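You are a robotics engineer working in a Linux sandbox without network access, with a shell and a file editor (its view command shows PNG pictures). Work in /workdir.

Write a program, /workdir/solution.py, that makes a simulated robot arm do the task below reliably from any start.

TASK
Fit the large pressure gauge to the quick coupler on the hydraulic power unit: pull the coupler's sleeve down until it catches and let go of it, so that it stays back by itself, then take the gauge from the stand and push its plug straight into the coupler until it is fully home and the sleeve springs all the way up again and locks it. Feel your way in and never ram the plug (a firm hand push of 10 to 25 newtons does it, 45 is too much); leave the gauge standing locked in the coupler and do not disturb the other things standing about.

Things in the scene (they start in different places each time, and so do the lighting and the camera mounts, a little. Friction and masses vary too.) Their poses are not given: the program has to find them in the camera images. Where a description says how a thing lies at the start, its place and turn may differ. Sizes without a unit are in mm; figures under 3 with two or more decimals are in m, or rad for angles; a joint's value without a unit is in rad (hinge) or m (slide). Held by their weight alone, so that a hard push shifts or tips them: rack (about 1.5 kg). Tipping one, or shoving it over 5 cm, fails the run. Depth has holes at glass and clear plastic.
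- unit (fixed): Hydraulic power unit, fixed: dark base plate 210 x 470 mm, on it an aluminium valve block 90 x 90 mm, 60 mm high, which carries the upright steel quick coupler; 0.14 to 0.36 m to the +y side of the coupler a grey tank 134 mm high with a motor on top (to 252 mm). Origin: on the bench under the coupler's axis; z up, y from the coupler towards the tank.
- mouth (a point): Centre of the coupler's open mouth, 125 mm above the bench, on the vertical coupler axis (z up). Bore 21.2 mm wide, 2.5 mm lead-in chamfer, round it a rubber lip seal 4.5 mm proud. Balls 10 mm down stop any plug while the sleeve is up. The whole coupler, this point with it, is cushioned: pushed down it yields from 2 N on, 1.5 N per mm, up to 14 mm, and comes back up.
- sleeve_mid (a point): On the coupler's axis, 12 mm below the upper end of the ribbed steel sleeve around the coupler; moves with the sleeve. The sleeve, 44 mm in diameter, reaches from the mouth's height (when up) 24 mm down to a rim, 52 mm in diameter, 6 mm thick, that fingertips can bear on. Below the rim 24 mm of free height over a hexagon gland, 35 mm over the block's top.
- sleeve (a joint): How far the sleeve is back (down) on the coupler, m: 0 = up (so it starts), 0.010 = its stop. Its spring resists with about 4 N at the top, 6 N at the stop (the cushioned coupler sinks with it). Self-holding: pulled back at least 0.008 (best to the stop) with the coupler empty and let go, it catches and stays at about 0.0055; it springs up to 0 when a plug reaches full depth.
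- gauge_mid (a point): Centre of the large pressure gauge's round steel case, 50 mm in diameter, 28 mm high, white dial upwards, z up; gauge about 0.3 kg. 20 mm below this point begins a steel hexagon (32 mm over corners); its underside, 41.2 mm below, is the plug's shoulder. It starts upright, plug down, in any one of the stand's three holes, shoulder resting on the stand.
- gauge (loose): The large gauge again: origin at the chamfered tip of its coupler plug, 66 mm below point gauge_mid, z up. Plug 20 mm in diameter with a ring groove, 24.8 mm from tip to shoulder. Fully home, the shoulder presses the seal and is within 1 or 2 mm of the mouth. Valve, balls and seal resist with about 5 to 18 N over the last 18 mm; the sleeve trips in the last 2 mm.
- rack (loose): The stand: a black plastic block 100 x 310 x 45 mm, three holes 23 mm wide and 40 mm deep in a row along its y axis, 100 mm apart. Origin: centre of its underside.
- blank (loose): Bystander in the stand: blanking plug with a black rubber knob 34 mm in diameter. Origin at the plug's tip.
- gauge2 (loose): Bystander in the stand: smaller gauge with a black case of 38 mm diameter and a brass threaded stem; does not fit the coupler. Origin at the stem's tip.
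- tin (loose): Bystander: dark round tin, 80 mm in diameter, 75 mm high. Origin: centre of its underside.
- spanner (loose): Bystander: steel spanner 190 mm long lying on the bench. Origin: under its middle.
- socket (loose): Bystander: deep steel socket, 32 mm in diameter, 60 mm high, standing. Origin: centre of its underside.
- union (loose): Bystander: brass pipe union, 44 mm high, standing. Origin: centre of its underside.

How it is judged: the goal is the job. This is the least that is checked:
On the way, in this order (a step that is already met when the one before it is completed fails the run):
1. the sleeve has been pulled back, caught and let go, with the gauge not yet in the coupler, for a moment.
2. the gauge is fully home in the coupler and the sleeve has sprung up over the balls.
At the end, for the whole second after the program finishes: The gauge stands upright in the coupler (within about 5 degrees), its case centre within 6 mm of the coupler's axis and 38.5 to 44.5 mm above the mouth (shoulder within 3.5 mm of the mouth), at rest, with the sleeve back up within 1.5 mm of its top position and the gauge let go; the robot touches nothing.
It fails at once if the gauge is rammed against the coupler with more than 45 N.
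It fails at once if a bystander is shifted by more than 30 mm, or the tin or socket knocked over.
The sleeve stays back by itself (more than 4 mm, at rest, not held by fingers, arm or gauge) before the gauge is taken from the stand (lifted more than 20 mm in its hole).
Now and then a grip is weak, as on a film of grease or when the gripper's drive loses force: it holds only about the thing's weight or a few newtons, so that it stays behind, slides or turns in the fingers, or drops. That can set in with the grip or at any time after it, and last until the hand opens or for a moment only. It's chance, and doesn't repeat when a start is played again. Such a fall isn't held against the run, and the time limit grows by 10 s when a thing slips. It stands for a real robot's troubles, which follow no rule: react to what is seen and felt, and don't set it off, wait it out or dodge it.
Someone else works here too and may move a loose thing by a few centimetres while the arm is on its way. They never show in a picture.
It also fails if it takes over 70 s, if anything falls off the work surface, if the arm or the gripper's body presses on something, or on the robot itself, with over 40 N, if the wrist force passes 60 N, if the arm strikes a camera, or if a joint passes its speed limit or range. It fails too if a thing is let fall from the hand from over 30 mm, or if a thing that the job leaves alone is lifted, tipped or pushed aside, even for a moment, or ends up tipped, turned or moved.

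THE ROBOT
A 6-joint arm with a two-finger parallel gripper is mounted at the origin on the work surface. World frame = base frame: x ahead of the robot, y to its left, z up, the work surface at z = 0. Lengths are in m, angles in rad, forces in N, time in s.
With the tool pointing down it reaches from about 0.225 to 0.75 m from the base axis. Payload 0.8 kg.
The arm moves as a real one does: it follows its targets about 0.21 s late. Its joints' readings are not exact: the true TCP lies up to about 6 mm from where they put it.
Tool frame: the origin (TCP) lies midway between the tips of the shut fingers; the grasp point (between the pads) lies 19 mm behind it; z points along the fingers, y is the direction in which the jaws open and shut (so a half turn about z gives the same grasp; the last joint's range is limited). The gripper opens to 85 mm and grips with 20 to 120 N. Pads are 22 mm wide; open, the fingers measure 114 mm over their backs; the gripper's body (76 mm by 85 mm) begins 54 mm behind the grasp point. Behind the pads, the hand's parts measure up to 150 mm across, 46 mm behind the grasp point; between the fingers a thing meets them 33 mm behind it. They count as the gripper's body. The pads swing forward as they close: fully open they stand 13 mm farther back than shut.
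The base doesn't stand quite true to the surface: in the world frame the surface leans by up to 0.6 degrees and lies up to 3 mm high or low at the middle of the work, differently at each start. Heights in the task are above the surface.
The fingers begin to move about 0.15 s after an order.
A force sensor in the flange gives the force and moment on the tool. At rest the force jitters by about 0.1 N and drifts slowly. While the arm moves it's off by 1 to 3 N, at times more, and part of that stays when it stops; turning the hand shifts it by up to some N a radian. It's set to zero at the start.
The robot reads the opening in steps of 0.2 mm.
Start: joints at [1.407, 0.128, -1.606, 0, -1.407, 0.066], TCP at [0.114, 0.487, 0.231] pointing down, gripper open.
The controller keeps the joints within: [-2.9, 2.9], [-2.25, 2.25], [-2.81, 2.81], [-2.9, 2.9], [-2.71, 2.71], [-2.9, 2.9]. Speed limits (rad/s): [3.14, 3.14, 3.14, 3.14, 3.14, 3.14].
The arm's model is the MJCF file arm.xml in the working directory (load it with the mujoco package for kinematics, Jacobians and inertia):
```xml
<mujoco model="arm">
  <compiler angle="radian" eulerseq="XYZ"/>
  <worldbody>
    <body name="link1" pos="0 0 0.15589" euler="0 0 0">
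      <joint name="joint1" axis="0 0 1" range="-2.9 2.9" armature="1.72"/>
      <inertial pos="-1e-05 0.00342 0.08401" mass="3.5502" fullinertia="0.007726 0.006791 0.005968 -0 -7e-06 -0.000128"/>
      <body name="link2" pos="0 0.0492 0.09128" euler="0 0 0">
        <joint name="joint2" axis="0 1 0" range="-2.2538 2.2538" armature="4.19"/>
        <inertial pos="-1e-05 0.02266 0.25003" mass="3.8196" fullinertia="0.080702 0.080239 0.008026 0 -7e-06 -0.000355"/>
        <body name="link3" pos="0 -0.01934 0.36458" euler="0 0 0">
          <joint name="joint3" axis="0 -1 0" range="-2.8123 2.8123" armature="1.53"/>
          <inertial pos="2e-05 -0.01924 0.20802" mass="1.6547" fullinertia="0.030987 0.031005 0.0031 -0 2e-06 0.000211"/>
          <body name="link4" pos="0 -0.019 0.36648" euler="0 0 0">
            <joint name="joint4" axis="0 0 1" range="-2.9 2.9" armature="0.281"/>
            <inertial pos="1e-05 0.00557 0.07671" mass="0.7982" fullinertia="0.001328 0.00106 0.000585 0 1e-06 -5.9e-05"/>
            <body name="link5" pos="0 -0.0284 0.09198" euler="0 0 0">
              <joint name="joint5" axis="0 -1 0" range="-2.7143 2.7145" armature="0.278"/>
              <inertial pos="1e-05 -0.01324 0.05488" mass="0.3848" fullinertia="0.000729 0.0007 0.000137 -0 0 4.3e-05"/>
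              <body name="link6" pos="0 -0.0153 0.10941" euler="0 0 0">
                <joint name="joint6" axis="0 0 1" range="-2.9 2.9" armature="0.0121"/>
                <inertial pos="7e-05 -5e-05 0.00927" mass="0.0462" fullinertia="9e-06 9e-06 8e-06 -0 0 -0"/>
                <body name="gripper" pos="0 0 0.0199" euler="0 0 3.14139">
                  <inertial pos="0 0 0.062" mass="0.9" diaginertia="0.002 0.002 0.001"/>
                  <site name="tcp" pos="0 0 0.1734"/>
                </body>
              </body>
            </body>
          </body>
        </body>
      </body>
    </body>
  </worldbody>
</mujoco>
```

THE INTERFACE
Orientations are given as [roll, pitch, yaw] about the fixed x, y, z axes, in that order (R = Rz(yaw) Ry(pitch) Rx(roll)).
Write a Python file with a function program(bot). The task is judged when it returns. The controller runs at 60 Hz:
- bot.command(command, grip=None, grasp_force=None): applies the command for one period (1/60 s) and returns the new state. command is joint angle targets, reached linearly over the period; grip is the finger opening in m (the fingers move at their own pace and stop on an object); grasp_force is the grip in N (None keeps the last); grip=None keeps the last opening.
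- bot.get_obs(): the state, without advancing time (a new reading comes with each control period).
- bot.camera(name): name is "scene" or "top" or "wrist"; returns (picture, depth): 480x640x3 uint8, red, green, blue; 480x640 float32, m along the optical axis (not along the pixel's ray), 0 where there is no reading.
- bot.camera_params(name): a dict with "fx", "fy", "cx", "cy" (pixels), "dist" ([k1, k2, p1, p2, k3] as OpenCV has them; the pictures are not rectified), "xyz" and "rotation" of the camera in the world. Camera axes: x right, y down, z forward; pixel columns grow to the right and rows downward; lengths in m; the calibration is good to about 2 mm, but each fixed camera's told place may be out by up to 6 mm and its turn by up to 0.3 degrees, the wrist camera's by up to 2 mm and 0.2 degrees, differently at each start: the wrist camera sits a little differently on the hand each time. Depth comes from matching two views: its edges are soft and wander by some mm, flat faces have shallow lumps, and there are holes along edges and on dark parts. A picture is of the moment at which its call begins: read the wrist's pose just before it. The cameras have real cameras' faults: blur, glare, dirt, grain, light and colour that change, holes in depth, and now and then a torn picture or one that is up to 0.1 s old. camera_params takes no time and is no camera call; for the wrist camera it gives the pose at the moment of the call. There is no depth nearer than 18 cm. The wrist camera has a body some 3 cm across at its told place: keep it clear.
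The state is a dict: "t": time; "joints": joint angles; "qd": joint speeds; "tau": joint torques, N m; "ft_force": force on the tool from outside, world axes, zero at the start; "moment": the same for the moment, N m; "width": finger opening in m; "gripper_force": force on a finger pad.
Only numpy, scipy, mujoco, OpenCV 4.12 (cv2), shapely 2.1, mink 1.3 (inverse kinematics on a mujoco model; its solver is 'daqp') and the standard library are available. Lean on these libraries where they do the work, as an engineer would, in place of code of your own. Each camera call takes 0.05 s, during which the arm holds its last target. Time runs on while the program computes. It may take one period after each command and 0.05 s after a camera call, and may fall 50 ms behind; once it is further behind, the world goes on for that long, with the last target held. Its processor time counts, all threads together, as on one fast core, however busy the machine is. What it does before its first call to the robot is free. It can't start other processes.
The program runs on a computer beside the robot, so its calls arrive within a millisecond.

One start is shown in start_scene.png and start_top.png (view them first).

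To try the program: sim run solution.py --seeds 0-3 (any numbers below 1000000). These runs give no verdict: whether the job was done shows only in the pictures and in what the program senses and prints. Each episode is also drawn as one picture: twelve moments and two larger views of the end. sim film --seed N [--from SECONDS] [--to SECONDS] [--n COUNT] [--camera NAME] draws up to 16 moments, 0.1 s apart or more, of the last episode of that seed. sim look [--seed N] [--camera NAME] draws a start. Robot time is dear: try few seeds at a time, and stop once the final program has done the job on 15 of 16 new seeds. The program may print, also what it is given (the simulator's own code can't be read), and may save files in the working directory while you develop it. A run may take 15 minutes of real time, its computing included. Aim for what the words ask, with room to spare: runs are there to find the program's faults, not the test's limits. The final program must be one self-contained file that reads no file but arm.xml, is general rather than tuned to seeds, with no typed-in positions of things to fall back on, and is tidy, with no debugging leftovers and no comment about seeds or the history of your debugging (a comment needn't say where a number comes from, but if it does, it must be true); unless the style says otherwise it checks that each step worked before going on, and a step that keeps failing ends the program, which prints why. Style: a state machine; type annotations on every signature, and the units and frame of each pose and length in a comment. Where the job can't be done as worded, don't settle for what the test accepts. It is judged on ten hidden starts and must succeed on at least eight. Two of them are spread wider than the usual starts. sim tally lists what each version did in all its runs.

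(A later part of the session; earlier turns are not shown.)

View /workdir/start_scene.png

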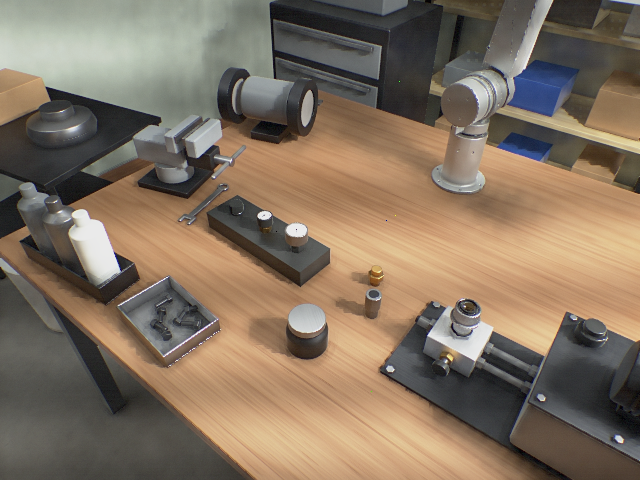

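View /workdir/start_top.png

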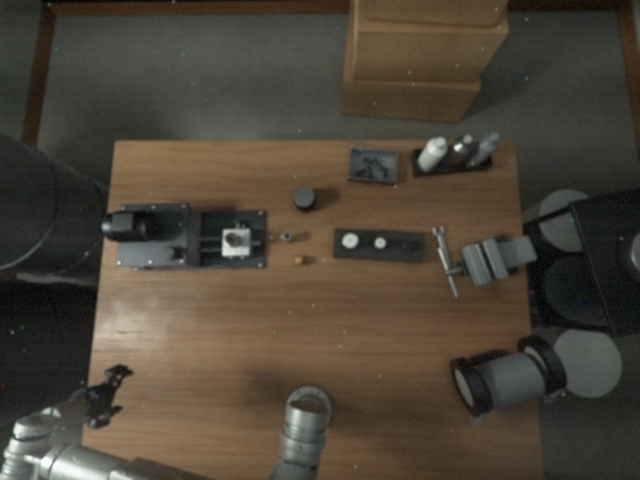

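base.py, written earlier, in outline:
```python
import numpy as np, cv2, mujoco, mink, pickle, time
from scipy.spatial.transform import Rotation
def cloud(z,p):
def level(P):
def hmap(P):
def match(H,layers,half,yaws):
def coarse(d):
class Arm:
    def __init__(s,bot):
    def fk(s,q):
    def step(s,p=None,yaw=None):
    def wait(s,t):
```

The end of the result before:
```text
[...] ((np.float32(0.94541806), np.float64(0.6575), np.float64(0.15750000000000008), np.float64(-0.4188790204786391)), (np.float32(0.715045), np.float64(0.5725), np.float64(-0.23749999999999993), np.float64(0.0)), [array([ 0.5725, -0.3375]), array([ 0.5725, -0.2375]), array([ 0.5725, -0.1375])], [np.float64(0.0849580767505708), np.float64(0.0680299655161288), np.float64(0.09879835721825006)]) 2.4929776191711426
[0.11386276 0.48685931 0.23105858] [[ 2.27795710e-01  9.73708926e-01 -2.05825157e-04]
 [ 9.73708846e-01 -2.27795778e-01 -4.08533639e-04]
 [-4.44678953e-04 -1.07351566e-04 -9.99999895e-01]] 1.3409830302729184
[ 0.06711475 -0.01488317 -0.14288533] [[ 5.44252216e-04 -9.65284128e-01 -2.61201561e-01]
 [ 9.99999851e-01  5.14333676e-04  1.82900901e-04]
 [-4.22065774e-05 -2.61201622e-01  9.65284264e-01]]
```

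```bash
cd /workdir; cat > probe1.py <<'E'
import sys; sys.path.insert(0,'/workdir')
E
cat base.py > probe1.py; cat >> probe1.py <<'E'
def program(bot):
    d={}
    for n in ("scene","top"):
        p=bot.camera_params(n); d[n]=(bot.camera(n),p)
    u,r,hs,top,H=coarse(d);print(u,r,top,bot.get_obs()['t'])
    a=Arm(bot);a.move([*a.p[:2],.32]);shots=[]
    def look(tag,c,z,yaw,off=.025):
        a.move([c[0]-off*np.cos(yaw)+.012*np.sin(yaw)*-1,c[1]-off*np.sin(yaw)+.012*np.cos(yaw),z],yaw);a.wait(.6)
        for _ in range(2):
            p=bot.camera_params('wrist');shots.append((tag,bot.camera('wrist'),p,a.fk(a.o['joints']),a.o))
    c=u[1:3];b=np.arctan2(c[1],c[0])
    look('c',c,.32,b+np.pi/2)
    look('c',c,.19,b+np.pi/2);look('c',c,.19,b);look('c',c,.19,b-np.pi/2);look('c',c,.16,b-np.pi/2,0.01)
    a.move([*a.p[:2],.25]);g=hs[int(np.argmax(top))];y=r[3]-np.pi/2
    look('g',g,.25,y);look('g',g,.165,y);look('g',g,.165,y+np.pi/2);look('g',g,.13,y+np.pi/2,0.01)
    d.update(shots=shots,log=a.log,u=u,g=g)
    pickle.dump(d,open(f"/workdir/data/w_{c[0]:.3f}_{c[1]:.3f}.pkl","wb"))
E
sim run probe1.py --seeds 0-3; ls data pics
```

```text
seed 0: ran (20.87 s, 1.83 s of it while the program computed)
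  peaks (forces smoothed over 0.04 s; joint_speed as a share of its limit): {'wrist_N': 1.52, 'joint_speed': 0.68}
  printed:
    (np.float32(0.9502217), np.float64(0.6575), np.float64(0.15750000000000008), np.float64(-0.4188790204786391)) (np.float32(0.7383195), np.float64(0.5725), np.float64(-0.23749999999999993), np.float64(0.0)) [np.float64(0.08533378392126649), np.float64(0.06811163281966777), np.float64(0.0987501011401047)] 1.85
seed 1: ran (21.82 s, 1.73 s of it while the program computed)
  peaks (forces smoothed over 0.04 s; joint_speed as a share of its limit): {'wrist_N': 1.54, 'joint_speed': 0.68}
  printed:
    (np.float32(0.95297945), np.float64(0.5475), np.float64(0.3025), np.float64(0.20943951023931956)) (np.float32(0.7110808), np.float64(0.5225), np.float64(-0.27749999999999997), np.float64(0.17453292519943295)) [np.float64(0.0981828064603559), np.float64(0.08495650663444125), np.float64(0.07010655853959022)] 1.8333
seed 2: ran (20.87 s, 2.02 s of it while the program computed)
  peaks (forces smoothed over 0.04 s; joint_speed as a share of its limit): {'wrist_N': 1.47, 'joint_speed': 0.69}
  printed:
    (np.float32(0.93084884), np.float64(0.4625), np.float64(0.13750000000000007), np.float64(-0.4188790204786391)) (np.float32(0.7737727), np.float64(0.5775), np.float64(-0.24249999999999994), np.float64(-0.2617993877991494)) [np.float64(0.08380227717661608), np.float64(0.09941466802838642), np.float64(0.06940558713604603)] 2.1167
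seed 3: ran (21.61 s, 1.96 s of it while the program computed)
  peaks (forces smoothed over 0.04 s; joint_speed as a share of its limit): {'wrist_N': 1.52, 'joint_speed': 0.68}
  printed:
    (np.float32(0.95293534), np.float64(0.5725), np.float64(0.3175000000000001), np.float64(0.0)) (np.float32(0.82090473), np.float64(0.5225), np.float64(-0.15249999999999997), np.float64(-0.08726646259971647)) [np.float64(0.09674728653629278), np.float64(0.08484934125131259), np.float64(0.07019649411023153)] 2.0583
seed 0 drawn, picture: /workdir/pics/film_6_0.png
seed 1 drawn, picture: /workdir/pics/film_6_1.png
seed 2 drawn, picture: /workdir/pics/film_6_2.png
seed 3 drawn, picture: /workdir/pics/film_6_3.png
4 run
data:
s_1799217723_374.pkl
s_1799217725_857.pkl
w_0.463_0.138.pkl
w_0.547_0.302.pkl
w_0.573_0.318.pkl
w_0.657_0.158.pkl

pics:
film_6_0.png
film_6_1.png
film_6_2.png
film_6_3.png
look_1.png
look_2.png
look_3.png
look_4.png
look_5.png
look_6.png
look_7.png
look_8.png
look_9.png
```

```bash
cd /workdir; cat > v1.py <<'E'
from base import *
import glob
rows=[]
for f in sorted(glob.glob('data/w_*')):
    d=pickle.load(open(f,'rb'));a=[];b=[]
    for i in (2,4,8,12,16):
        tag,(c,z),p,_,_=d['shots'][i];P=cloud(z,p);z0=.125 if tag=='c' else .1
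        h=cv2.applyColorMap(np.clip((np.nan_to_num(P[...,2])-z0+.03)/.045*255,0,255).astype('u1'),cv2.COLORMAP_TURBO);h[z==0]=0
        a.append(c[60:380,160:540,::-1]);b.append(h[60:380,160:540])
    rows.append(np.vstack([np.hstack(a),np.hstack(b)]))
cv2.imwrite('a.png',np.vstack(rows[:2]));cv2.imwrite('b.png',np.vstack(rows[2:]))
E
python v1.py
```

View /workdir/a.png

View /workdir/b.png

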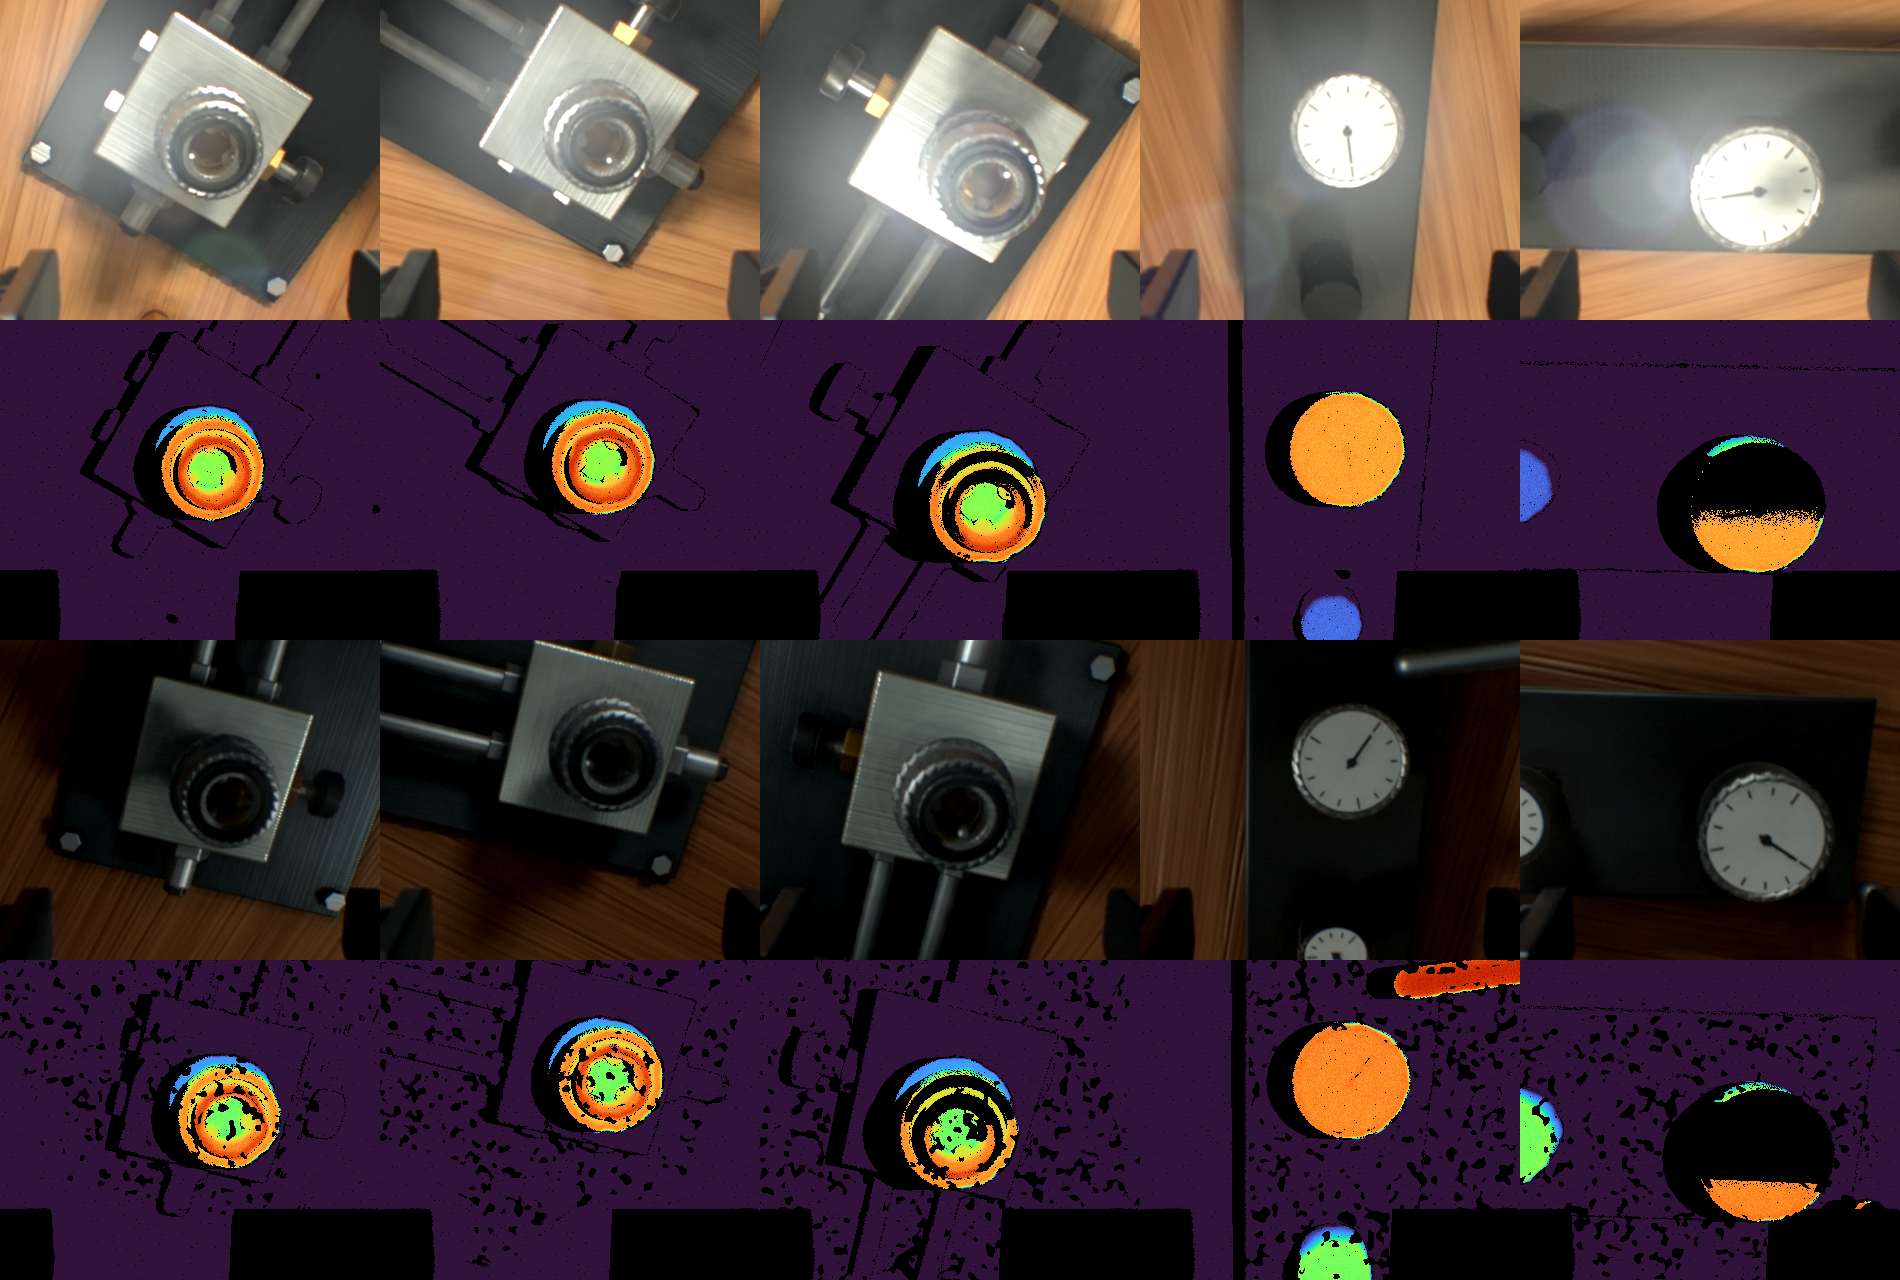

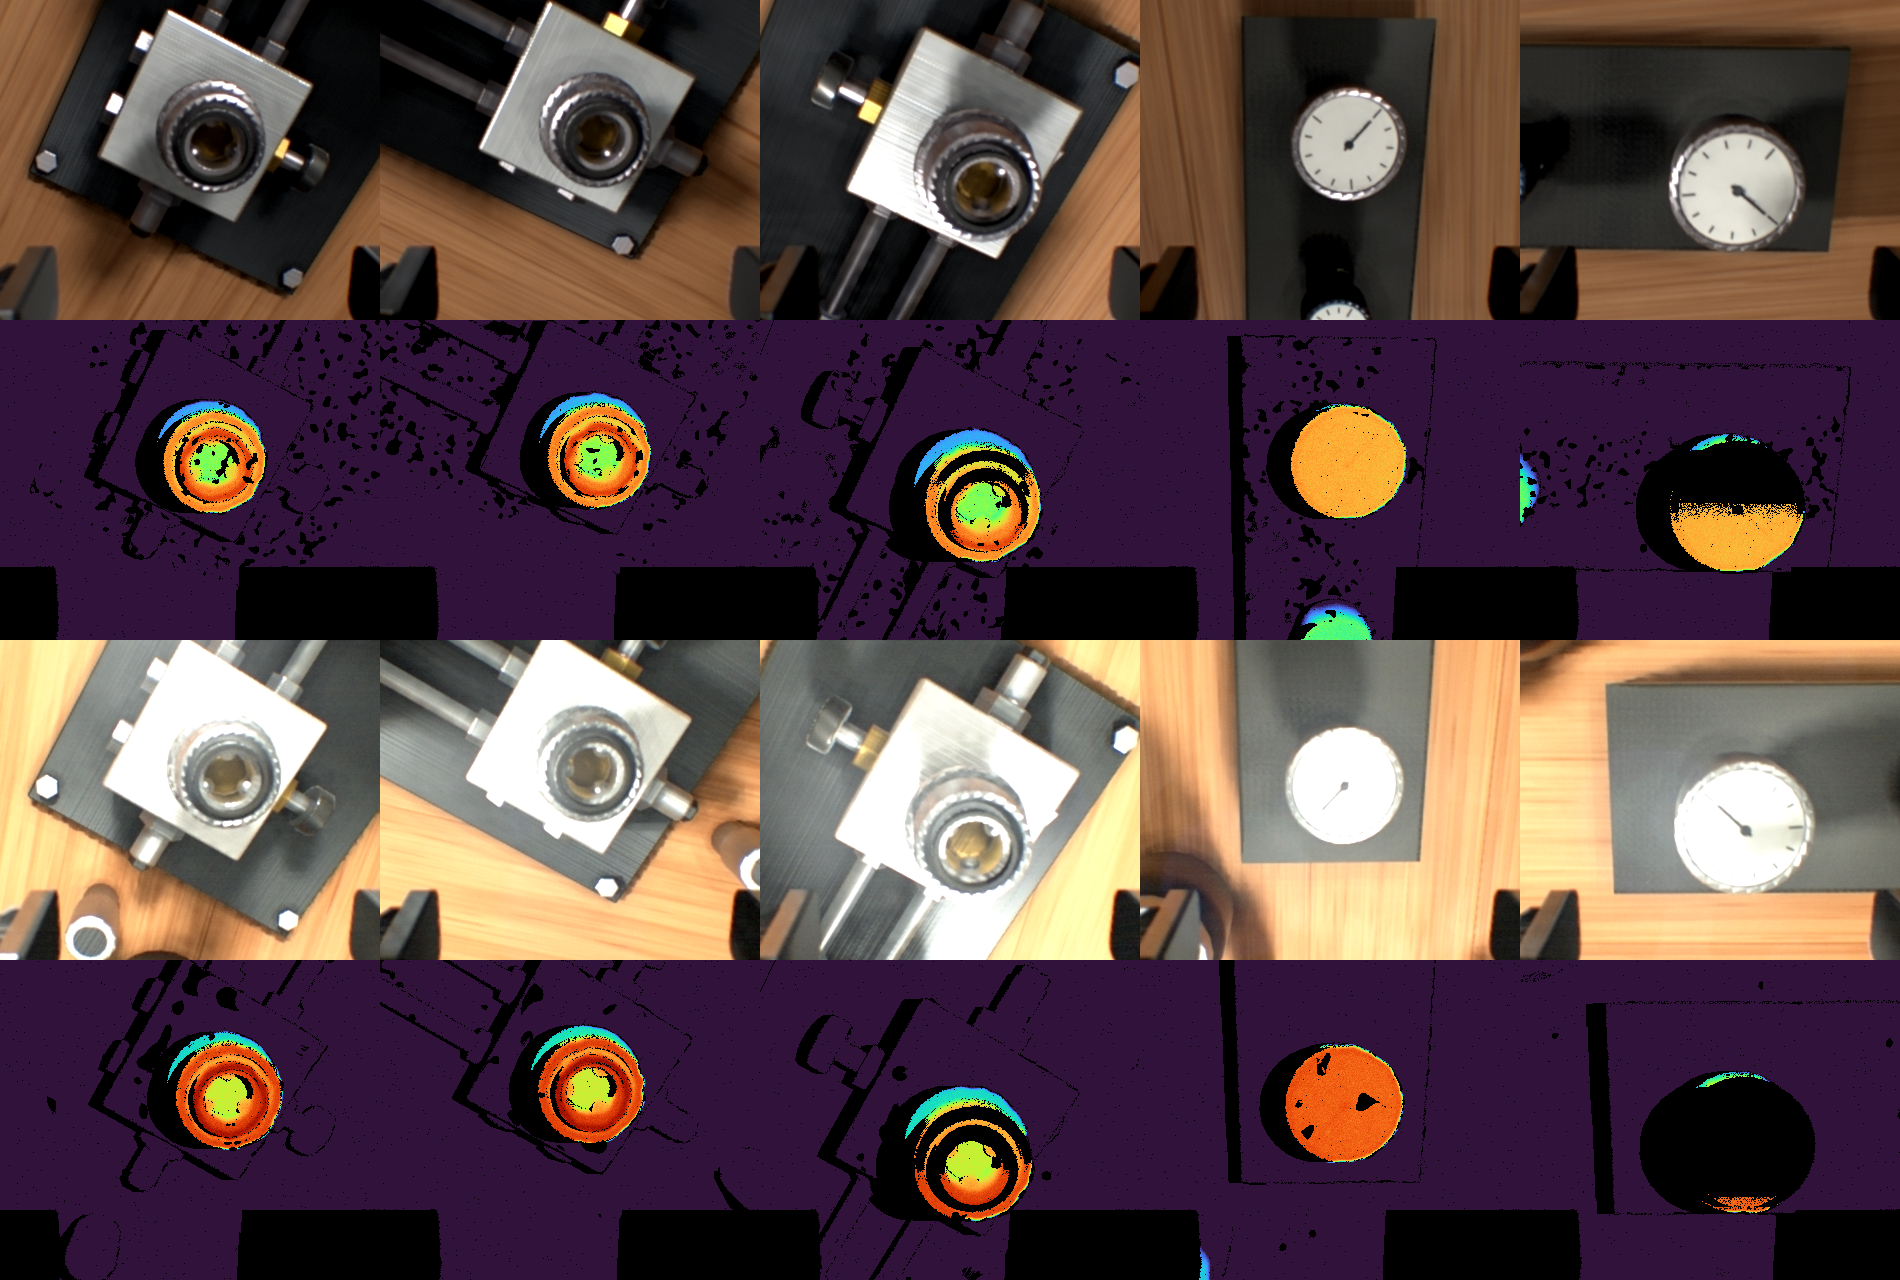

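```bash
cd /workdir; cat > v2.py <<'E'
from base import *
import glob
from scipy.optimize import least_squares
np.set_printoptions(precision=2,suppress=True,linewidth=200)
def disc(P,c,r):
    P=P[np.isfinite(P[:,2])];Q=P[np.hypot(*(P[:,:2]-c).T)<r+.015]
    top=np.percentile(Q[:,2],92);Q=Q[Q[:,2]>top-.008];c=Q[:,:2].mean(0)
    for _ in range(2):
        d=Q[:,:2]-c;rr=np.hypot(*d.T);b=((np.arctan2(d[:,1],d[:,0])/2/np.pi+.5)*48).astype(int)%48
        E=np.array([Q[b==k][np.argsort(rr[b==k])[-3],:2] for k in range(48) if (b==k).sum()>5])
        f=least_squares(lambda x:np.hypot(*(E-x[:2]).T)-x[2],[*c,r],loss='cauchy',f_scale=.0004);c=f.x[:2]
    rr=np.hypot(*(Q[:,:2]-c).T)
    return np.array([*c,np.median(Q[(rr>r-.003),2]),f.x[2],np.median(abs(f.fun))]),P
if __name__=='__main__':
  for f in sorted(glob.glob('data/w_*')):
    d=pickle.load(open(f,'rb'));print(f)
    for i,(tag,(c,z),p,(tp,R),o) in enumerate(d['shots'][:16]):
        x,P=disc(cloud(z,p).reshape(-1,3),np.array(d['u'][1:3]) if tag=='c' else d['g'],.022 if tag=='c' else .025)
        rr=np.hypot(*(P[:,:2]-x[:2]).T)
        B=P[(rr>.03)&(rr<.043)] ; B=B[abs(B[:,2]-np.median(B[:,2]))<.003]; pl=np.linalg.lstsq(np.c_[B[:,:2]-x[:2],np.ones(len(B))],B[:,2],rcond=None)[0]
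        print(tag,'yaw %5.2f z %.2f'%(np.arctan2(R[1,0],R[0,0]),tp[2]),x*1e3,'base',np.degrees(pl[:2]),'%.1f'%(pl[2]*1e3),o['ft_force'])
        if i==3:
            prof=[np.median(P[(rr>k)&(rr<k+.001)&(P[:,2]>.08),2])-x[2] for k in np.arange(.008,.026,.001)]
    print(np.array(prof)*1e3)
    L=np.array([l[1:] for l in d['log']]);print('track',(L[-1,1:4]-L[-1,4:7])*1e3)
E
python v2.py
```

```text
data/w_0.463_0.138.pkl
c yaw  1.86 z 0.32 [463.71 133.16 127.95  21.25   0.28] base [1.11 0.35] 65.3 [-0.23  1.01  0.42]
c yaw  1.86 z 0.32 [463.69 133.07 128.    21.07   0.39] base [0.99 0.33] 65.3 [-0.23  1.01  0.42]
c yaw  1.86 z 0.19 [462.62 133.56 128.38  21.7    0.19] base [1.1  0.36] 64.7 [0.26 0.61 0.45]
c yaw  1.86 z 0.19 [462.81 133.44 128.36  21.74   0.19] base [1.02 0.34] 64.7 [0.26 0.61 0.45]
c yaw  0.29 z 0.19 [462.53 134.14 128.7   21.64   0.23] base [0.75 0.23] 65.1 [-0.93 -1.86 -0.25]
c yaw  0.29 z 0.19 [462.42 134.05 128.65  21.59   0.27] base [0.74 0.12] 65.1 [-0.93 -1.86 -0.25]
c yaw -1.28 z 0.19 [462.85 134.14 128.34  21.55   0.17] base [0.69 0.64] 64.8 [-3.59  0.15 -0.17]
c yaw -1.28 z 0.19 [462.77 134.2  128.33  21.54   0.24] base [0.64 0.59] 64.7 [-3.59  0.15 -0.17]
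c yaw -1.28 z 0.16 [462.01 133.9  128.06  22.04   0.42] base [0.72 0.42] 64.5 [-3.26  0.93  0.64]
c yaw -1.28 z 0.16 [462.01 133.94 127.98  22.09   0.37] base [0.69 0.6 ] 64.5 [-3.26  0.93  0.64]
g yaw -1.83 z 0.25 [ 580.61 -248.26  102.15   24.15    0.23] base [0.56 0.1 ] 48.0 [-3.77  2.15 -0.22]
g yaw -1.83 z 0.25 [ 580.72 -248.31  102.11   24.02    0.18] base [0.45 0.08] 48.0 [-3.77  2.15 -0.22]
g yaw -1.83 z 0.17 [ 580.08 -247.44  102.08   24.63    0.33] base [0.61 0.19] 47.6 [-3.11  1.42  0.52]
g yaw -1.83 z 0.17 [ 580.08 -247.31  102.08   24.65    0.38] base [0.59 0.21] 47.7 [-3.11  1.42  0.52]
g yaw -0.26 z 0.16 [ 579.73 -248.27  102.36   24.76    0.26] base [ 0.31 -0.22] 48.0 [-1.99 -0.74  0.53]
g yaw -0.26 z 0.16 [ 579.95 -248.37  102.39   24.7     0.31] base [ 0.36 -0.24] 48.0 [-1.99 -0.74  0.53]
[-10.26  -6.72  -3.96   0.66   2.15   4.53   4.81   2.1   -4.49  -3.32  -0.79   0.31   0.26  -1.56 -18.38 -22.55 -23.56 -24.8 ]
track [ 0.02  0.04 -0.32]
data/w_0.547_0.302.pkl
c yaw  2.08 z 0.32 [558.03 298.08 126.13  21.08   0.28] base [0.54 0.11] 62.9 [1.8  3.67 0.01]
c yaw  2.08 z 0.32 [557.96 298.36 126.04  21.23   0.31] base [0.64 0.16] 62.9 [1.8  3.67 0.01]
c yaw  2.08 z 0.19 [557.23 298.54 127.15  21.88   0.24] base [0.31 0.16] 63.2 [2.48 3.53 0.21]
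c yaw  2.08 z 0.19 [557.31 298.61 127.14  21.98   0.32] base [0.3  0.13] 63.2 [2.48 3.53 0.21]
c yaw  0.50 z 0.19 [558.34 301.18 127.59  21.71   0.2 ] base [ 0.15 -0.05] 63.6 [-4.16 -0.95  0.15]
c yaw  0.50 z 0.19 [558.39 301.12 127.46  21.76   0.22] base [0.18 0.02] 63.6 [-4.16 -0.95  0.15]
c yaw -1.07 z 0.19 [560.66 300.1  127.21  21.6    0.26] base [0.11 0.47] 63.2 [-8.17  5.3  -0.03]
c yaw -1.07 z 0.19 [560.54 300.08 127.2   21.62   0.24] base [0.05 0.6 ] 63.3 [-8.17  5.3  -0.03]
c yaw -1.07 z 0.16 [560.1  299.65 127.35  21.86   0.26] base [0.16 0.31] 63.3 [-8.05  5.4   0.08]
c yaw -1.07 z 0.16 [559.76 299.88 127.27  22.05   0.5 ] base [0.16 0.32] 63.2 [-8.05  5.4   0.08]
g yaw -1.40 z 0.25 [ 544.47 -384.88  103.15   24.25    0.18] base [-0.31 -0.5 ] 48.6 [-8.31  7.36 -0.09]
g yaw -1.40 z 0.25 [ 544.4  -384.51  103.26   24.29    0.2 ] base [-0.32 -0.51] 48.7 [-8.31  7.36 -0.09]
g yaw -1.40 z 0.17 [ 543.43 -383.67  103.67   24.82    0.37] base [-0.22 -0.2 ] 49.0 [-7.48  7.09  0.42]
g yaw -1.40 z 0.17 [ 543.72 -383.83  103.71   24.77    0.34] base [-0.23 -0.27] 49.0 [-7.48  7.09  0.42]
g yaw  0.17 z 0.16 [ 541.96 -383.07  103.66   24.88    0.28] base [-0.13 -0.87] 48.9 [-5.01 -0.42 -0.18]
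g yaw  0.17 z 0.16 [ 542.02 -383.    103.62   24.88    0.31] base [-0.   -0.86] 48.9 [-5.01 -0.42 -0.18]
[ -8.37  -6.49  -4.05   0.67   1.98   4.32   4.91   1.78  -4.69  -3.55  -1.23   0.21   0.41  -0.96 -10.26 -22.55 -23.62 -24.35]
track [ 0.3  -0.09  0.02]
data/w_0.573_0.318.pkl
c yaw  2.08 z 0.32 [573.78 315.92 127.43  21.06   0.24] base [1.67 0.11] 64.6 [-1.22  0.49 -0.52]
c yaw  2.08 z 0.32 [573.54 315.91 127.47  20.8    0.28] base [1.58 0.14] 64.6 [-1.22  0.49 -0.52]
c yaw  2.08 z 0.19 [572.77 316.45 127.88  21.58   0.25] base [1.49 0.13] 64.3 [-1.49  0.34 -0.04]
c yaw  2.08 z 0.19 [572.58 316.55 127.85  21.6    0.2 ] base [1.45 0.06] 64.2 [-1.49  0.34 -0.04]
c yaw  0.51 z 0.19 [574.9  317.13 128.26  21.63   0.18] base [1.16 0.26] 64.6 [ 0.7  -1.19 -0.62]
c yaw  0.51 z 0.19 [575.   317.09 128.21  21.65   0.16] base [1.1  0.22] 64.6 [ 0.7  -1.19 -0.62]
c yaw -1.06 z 0.19 [575.07 314.9  127.91  21.49   0.22] base [1.14 0.62] 64.2 [-1.24 -3.38 -0.31]
c yaw -1.06 z 0.19 [575.1  314.92 127.84  21.46   0.18] base [1.12 0.62] 64.3 [-1.24 -3.38 -0.31]
c yaw -1.06 z 0.16 [574.31 314.69 127.65  21.85   0.33] base [1.29 0.53] 64.0 [-1.44 -2.59 -0.3 ]
c yaw -1.06 z 0.16 [574.18 314.84 127.67  21.86   0.26] base [1.29 0.5 ] 64.1 [-1.44 -2.59 -0.3 ]
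g yaw -1.66 z 0.25 [ 517.7  -251.4   101.53   24.33    0.27] base [ 1.06 -0.11] 47.2 [-1.56 -2.31 -0.44]
g yaw -1.66 z 0.25 [ 517.78 -251.45  101.47   24.26    0.29] base [ 1.04 -0.07] 47.3 [-1.56 -2.31 -0.44]
g yaw -1.66 z 0.17 [ 516.73 -250.88  101.51   24.91    0.31] base [1.16 0.23] 47.1 [-1.63 -2.27  0.29]
g yaw -1.66 z 0.17 [ 516.86 -250.67  101.41   24.92    0.3 ] base [1.25 0.26] 47.1 [-1.63 -2.27  0.29]
g yaw -0.09 z 0.16 [ 517.51 -249.68  101.66   24.93    0.29] base [ 0.5  -0.27] 47.4 [ 0.51 -1.97 -0.63]
g yaw -0.09 z 0.16 [ 517.5  -249.79  101.64   25.      0.28] base [ 0.49 -0.27] 47.3 [ 0.51 -1.97 -0.63]
[ -9.05  -6.5   -4.71   0.32   2.25   4.49   4.65  -0.39  -4.44  -2.71  -0.77   0.39   0.13  -2.55 -21.52 -22.98 -24.11 -24.97]
track [ 0.01  0.01 -0.28]
data/w_0.657_0.158.pkl
c yaw  1.81 z 0.32 [662.27 160.64 131.41  21.27   0.27] base [ 0.64 -0.04] 68.4 [-4.02  0.48  0.03]
c yaw  1.81 z 0.32 [662.48 160.46 131.38  21.42   0.29] base [0.67 0.05] 68.4 [-4.02  0.48  0.03]
c yaw  1.81 z 0.19 [661.9  161.21 132.27  21.77   0.21] base [ 0.79 -0.08] 68.5 [-3.45 -0.2   0.32]
c yaw  1.81 z 0.19 [661.85 161.05 132.19  21.74   0.23] base [0.71 0.03] 68.4 [-3.45 -0.2   0.32]
c yaw  0.24 z 0.19 [662.19 161.5  132.65  21.57   0.19] base [0.3  0.32] 68.9 [ 6.11 -5.76 -0.19]
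c yaw  0.24 z 0.19 [662.18 161.36 132.67  21.67   0.23] base [0.21 0.21] 68.9 [ 6.11 -5.76 -0.19]
c yaw -1.34 z 0.19 [661.77 161.04 132.26  21.72   0.22] base [0.84 0.72] 68.5 [ -0.27 -15.36  -0.45]
c yaw -1.34 z 0.19 [661.94 160.88 132.25  21.7    0.23] base [0.87 0.53] 68.4 [ -0.27 -15.36  -0.45]
c yaw -1.34 z 0.16 [661.02 160.98 132.17  22.02   0.62] base [0.88 0.48] 68.4 [  0.43 -14.71   0.48]
c yaw -1.34 z 0.16 [660.9  160.96 132.25  22.07   0.32] base [0.93 0.53] 68.4 [  0.43 -14.71   0.48]
g yaw -1.57 z 0.25 [ 578.77 -136.89  106.13   24.61    0.25] base [0.83 0.06] 51.8 [ -1.51 -15.     0.05]
g yaw -1.57 z 0.25 [ 578.76 -137.    106.19   24.57    0.16] base [0.85 0.16] 51.7 [ -1.51 -15.     0.05]
g yaw -1.57 z 0.17 [ 577.82 -136.09  106.35   24.92    0.34] base [0.81 0.43] 51.8 [ -1.53 -15.3    0.19]
g yaw -1.57 z 0.17 [ 577.9  -136.28  106.29   24.9     0.26] base [0.86 0.46] 51.8 [ -1.53 -15.3    0.19]
g yaw -0.00 z 0.16 [ 578.03 -136.83  106.61   25.03    0.28] base [0.18 0.06] 52.1 [ 7.03 -7.07 -0.33]
g yaw -0.00 z 0.16 [ 577.97 -136.9   106.6    24.98    0.34] base [0.05 0.06] 52.1 [ 7.03 -7.07 -0.33]
[ -8.61  -6.16  -3.92   0.37   2.     4.45   4.88   0.43  -4.87  -3.13  -0.99   0.21   0.32  -1.44 -15.49 -22.58 -23.24 -24.51]
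track [ 0.    0.02 -0.3 ]
```

```bash
cd /workdir; (cat base.py; sed -n '3p;5,13p' v2.py) > probe2.py; cat >> probe2.py <<'E'
def program(bot):
    d={}
    for n in ("scene","top"):
        p=bot.camera_params(n); d[n]=(bot.camera(n),p)
    u,r,hs,top,H=coarse(d)
    a=Arm(bot);a.move([*a.p[:2],.32]);shots=[]
    def shot(tag):
        p=bot.camera_params('wrist');im=bot.camera('wrist');shots.append((tag,im,p,a.fk(a.o['joints']),a.o));return cloud(im[1],p).reshape(-1,3)
    def look(tag,c,z,yaw,r,off=.025):
        a.tag='look';a.move([c[0]-off*np.cos(yaw)-.012*np.sin(yaw),c[1]-off*np.sin(yaw)+.012*np.cos(yaw),z],yaw);a.wait(.5)
        x=disc(shot(tag),np.array(c[:2]),r)[0];print(tag,np.round(x*1e3,2));return x[:3]
    def Rz(y):return Rotation.from_euler('z',y).as_matrix()
    def push(F,tmax,vmax,f0):
        for i in range(int(tmax*60)):
            f=a.o['ft_force']-f0;v=np.zeros(3)
            v[:2]=np.clip(.0003*np.sign(f[:2])*np.maximum(abs(f[:2])-1.5,0),-.003,.003)
            v[2]=-np.clip(.0012*(F-f[2]),-vmax,vmax);a.step(a.p+v*DT)
    c=u[1:3];y=np.arctan2(c[1],c[0])-np.pi/2
    a.move([*c,.32],y+np.pi)
    c1=look('c',c,.19,y+np.pi,.022);c2=look('c',c1,.19,y,.022);c=(c1+c2)/2;bias=Rz(y).T@(c2-c)
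    a.g=.062;a.move(c+[0,0,.01]);a.tag='down';a.move(c+[0,0,-.02],v=.06);a.wait(.4);f0=a.o['ft_force'].copy()
    a.tag='grip';a.gf=20;a.g=.035;a.wait(1.);a.tag='pull';push(12,3.5,.012,f0);a.tag='ease';push(3,1.2,.012,f0);a.tag='open';a.g=.07;a.wait(.7)
    a.move(c+[0,0,.03]);a.g=.085;look('c_after',c,.19,y,.022)
    g=hs[int(np.argmax(top))];y2=r[3]-np.pi/2;a.move([*a.p[:2],.22])
    g=look('g',g,.2,y2,.025);g=look('g',g,.165,y2,.025)-Rz(y2)@bias
    a.move(g+[0,0,.02]);a.move(g+[0,0,-.039],v=.1);a.wait(.4);shot('pre');a.tag='ggrip';a.gf=80;a.g=.03;a.wait(1.2);shot('held')
    a.tag='lift';a.move(g+[0,0,.0],v=.1);a.wait(.4);shot('lifted');a.move([*g[:2],.21]);a.tag='carry'
    a.move([*c[:2],.21],y);a.move(c+[0,0,.041+.012]);a.wait(.5);shot('over');f0=a.o['ft_force'].copy()
    a.tag='insert';push(21,7,.012,f0);shot('home');a.tag='ease';push(0,2.5,.012,f0);a.tag='tug';push(-6,1,.012,f0);push(0,.6,.012,f0);a.tag='open';a.g=.085;a.wait(.8)
    a.move([*a.p[:2],.24],v=.15);look('end',c,.245,y,.025,.035)
    d.update(shots=shots,log=a.log,c=c,g=g)
    pickle.dump(d,open(f"/workdir/data/x_{c[0]:.2f}_{c[1]:.2f}.pkl","wb"))
E
sim run probe2.py --seeds 1-2; python -c "import matplotlib"
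```

```text
seed 1: ran (47.63 s, 1.78 s of it while the program computed)
  peaks (forces smoothed over 0.04 s; joint_speed as a share of its limit): {'wrist_N': 18.29, 'joint_speed': 0.7}
  printed:
    c [5.5716e+02 2.9867e+02 1.2713e+02 2.1850e+01 2.4000e-01]
    c [5.6058e+02 2.9994e+02 1.2709e+02 2.1780e+01 3.0000e-01]
    c_after [5.5954e+02 2.9967e+02 1.2310e+02 1.6060e+01 5.0000e-01]
    g [ 5.4417e+02 -3.8411e+02  1.0351e+02  2.4420e+01  2.4000e-01]
    g [ 5.4358e+02 -3.8414e+02  1.0358e+02  2.4800e+01  3.2000e-01]
    end [5.5987e+02 2.9995e+02 1.8364e+02 2.4740e+01 2.7000e-01]
seed 2: ran (45.23 s, 2.02 s of it while the program computed)
  peaks (forces smoothed over 0.04 s; joint_speed as a share of its limit): {'wrist_N': 18.25, 'joint_speed': 0.71}
  printed:
    c [4.6253e+02 1.3330e+02 1.2838e+02 2.1630e+01 2.4000e-01]
    c [4.6283e+02 1.3415e+02 1.2832e+02 2.1610e+01 2.1000e-01]
    c_after [4.6140e+02 1.3527e+02 1.2403e+02 1.6780e+01 4.3000e-01]
    g [ 5.8036e+02 -2.4776e+02  1.0212e+02  2.4450e+01  3.2000e-01]
    g [ 5.8002e+02 -2.4732e+02  1.0201e+02  2.4710e+01  3.6000e-01]
    end [4.6255e+02 1.3390e+02 1.8471e+02 2.4460e+01 1.6000e-01]
seed 1 drawn, picture: /workdir/pics/film_8_1.png
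seed 2 drawn, picture: /workdir/pics/film_8_2.png
2 run
Traceback (most recent call last):
  File "<string>", line 1, in <module>
    import matplotlib
ModuleNotFoundError: No module named 'matplotlib'
```

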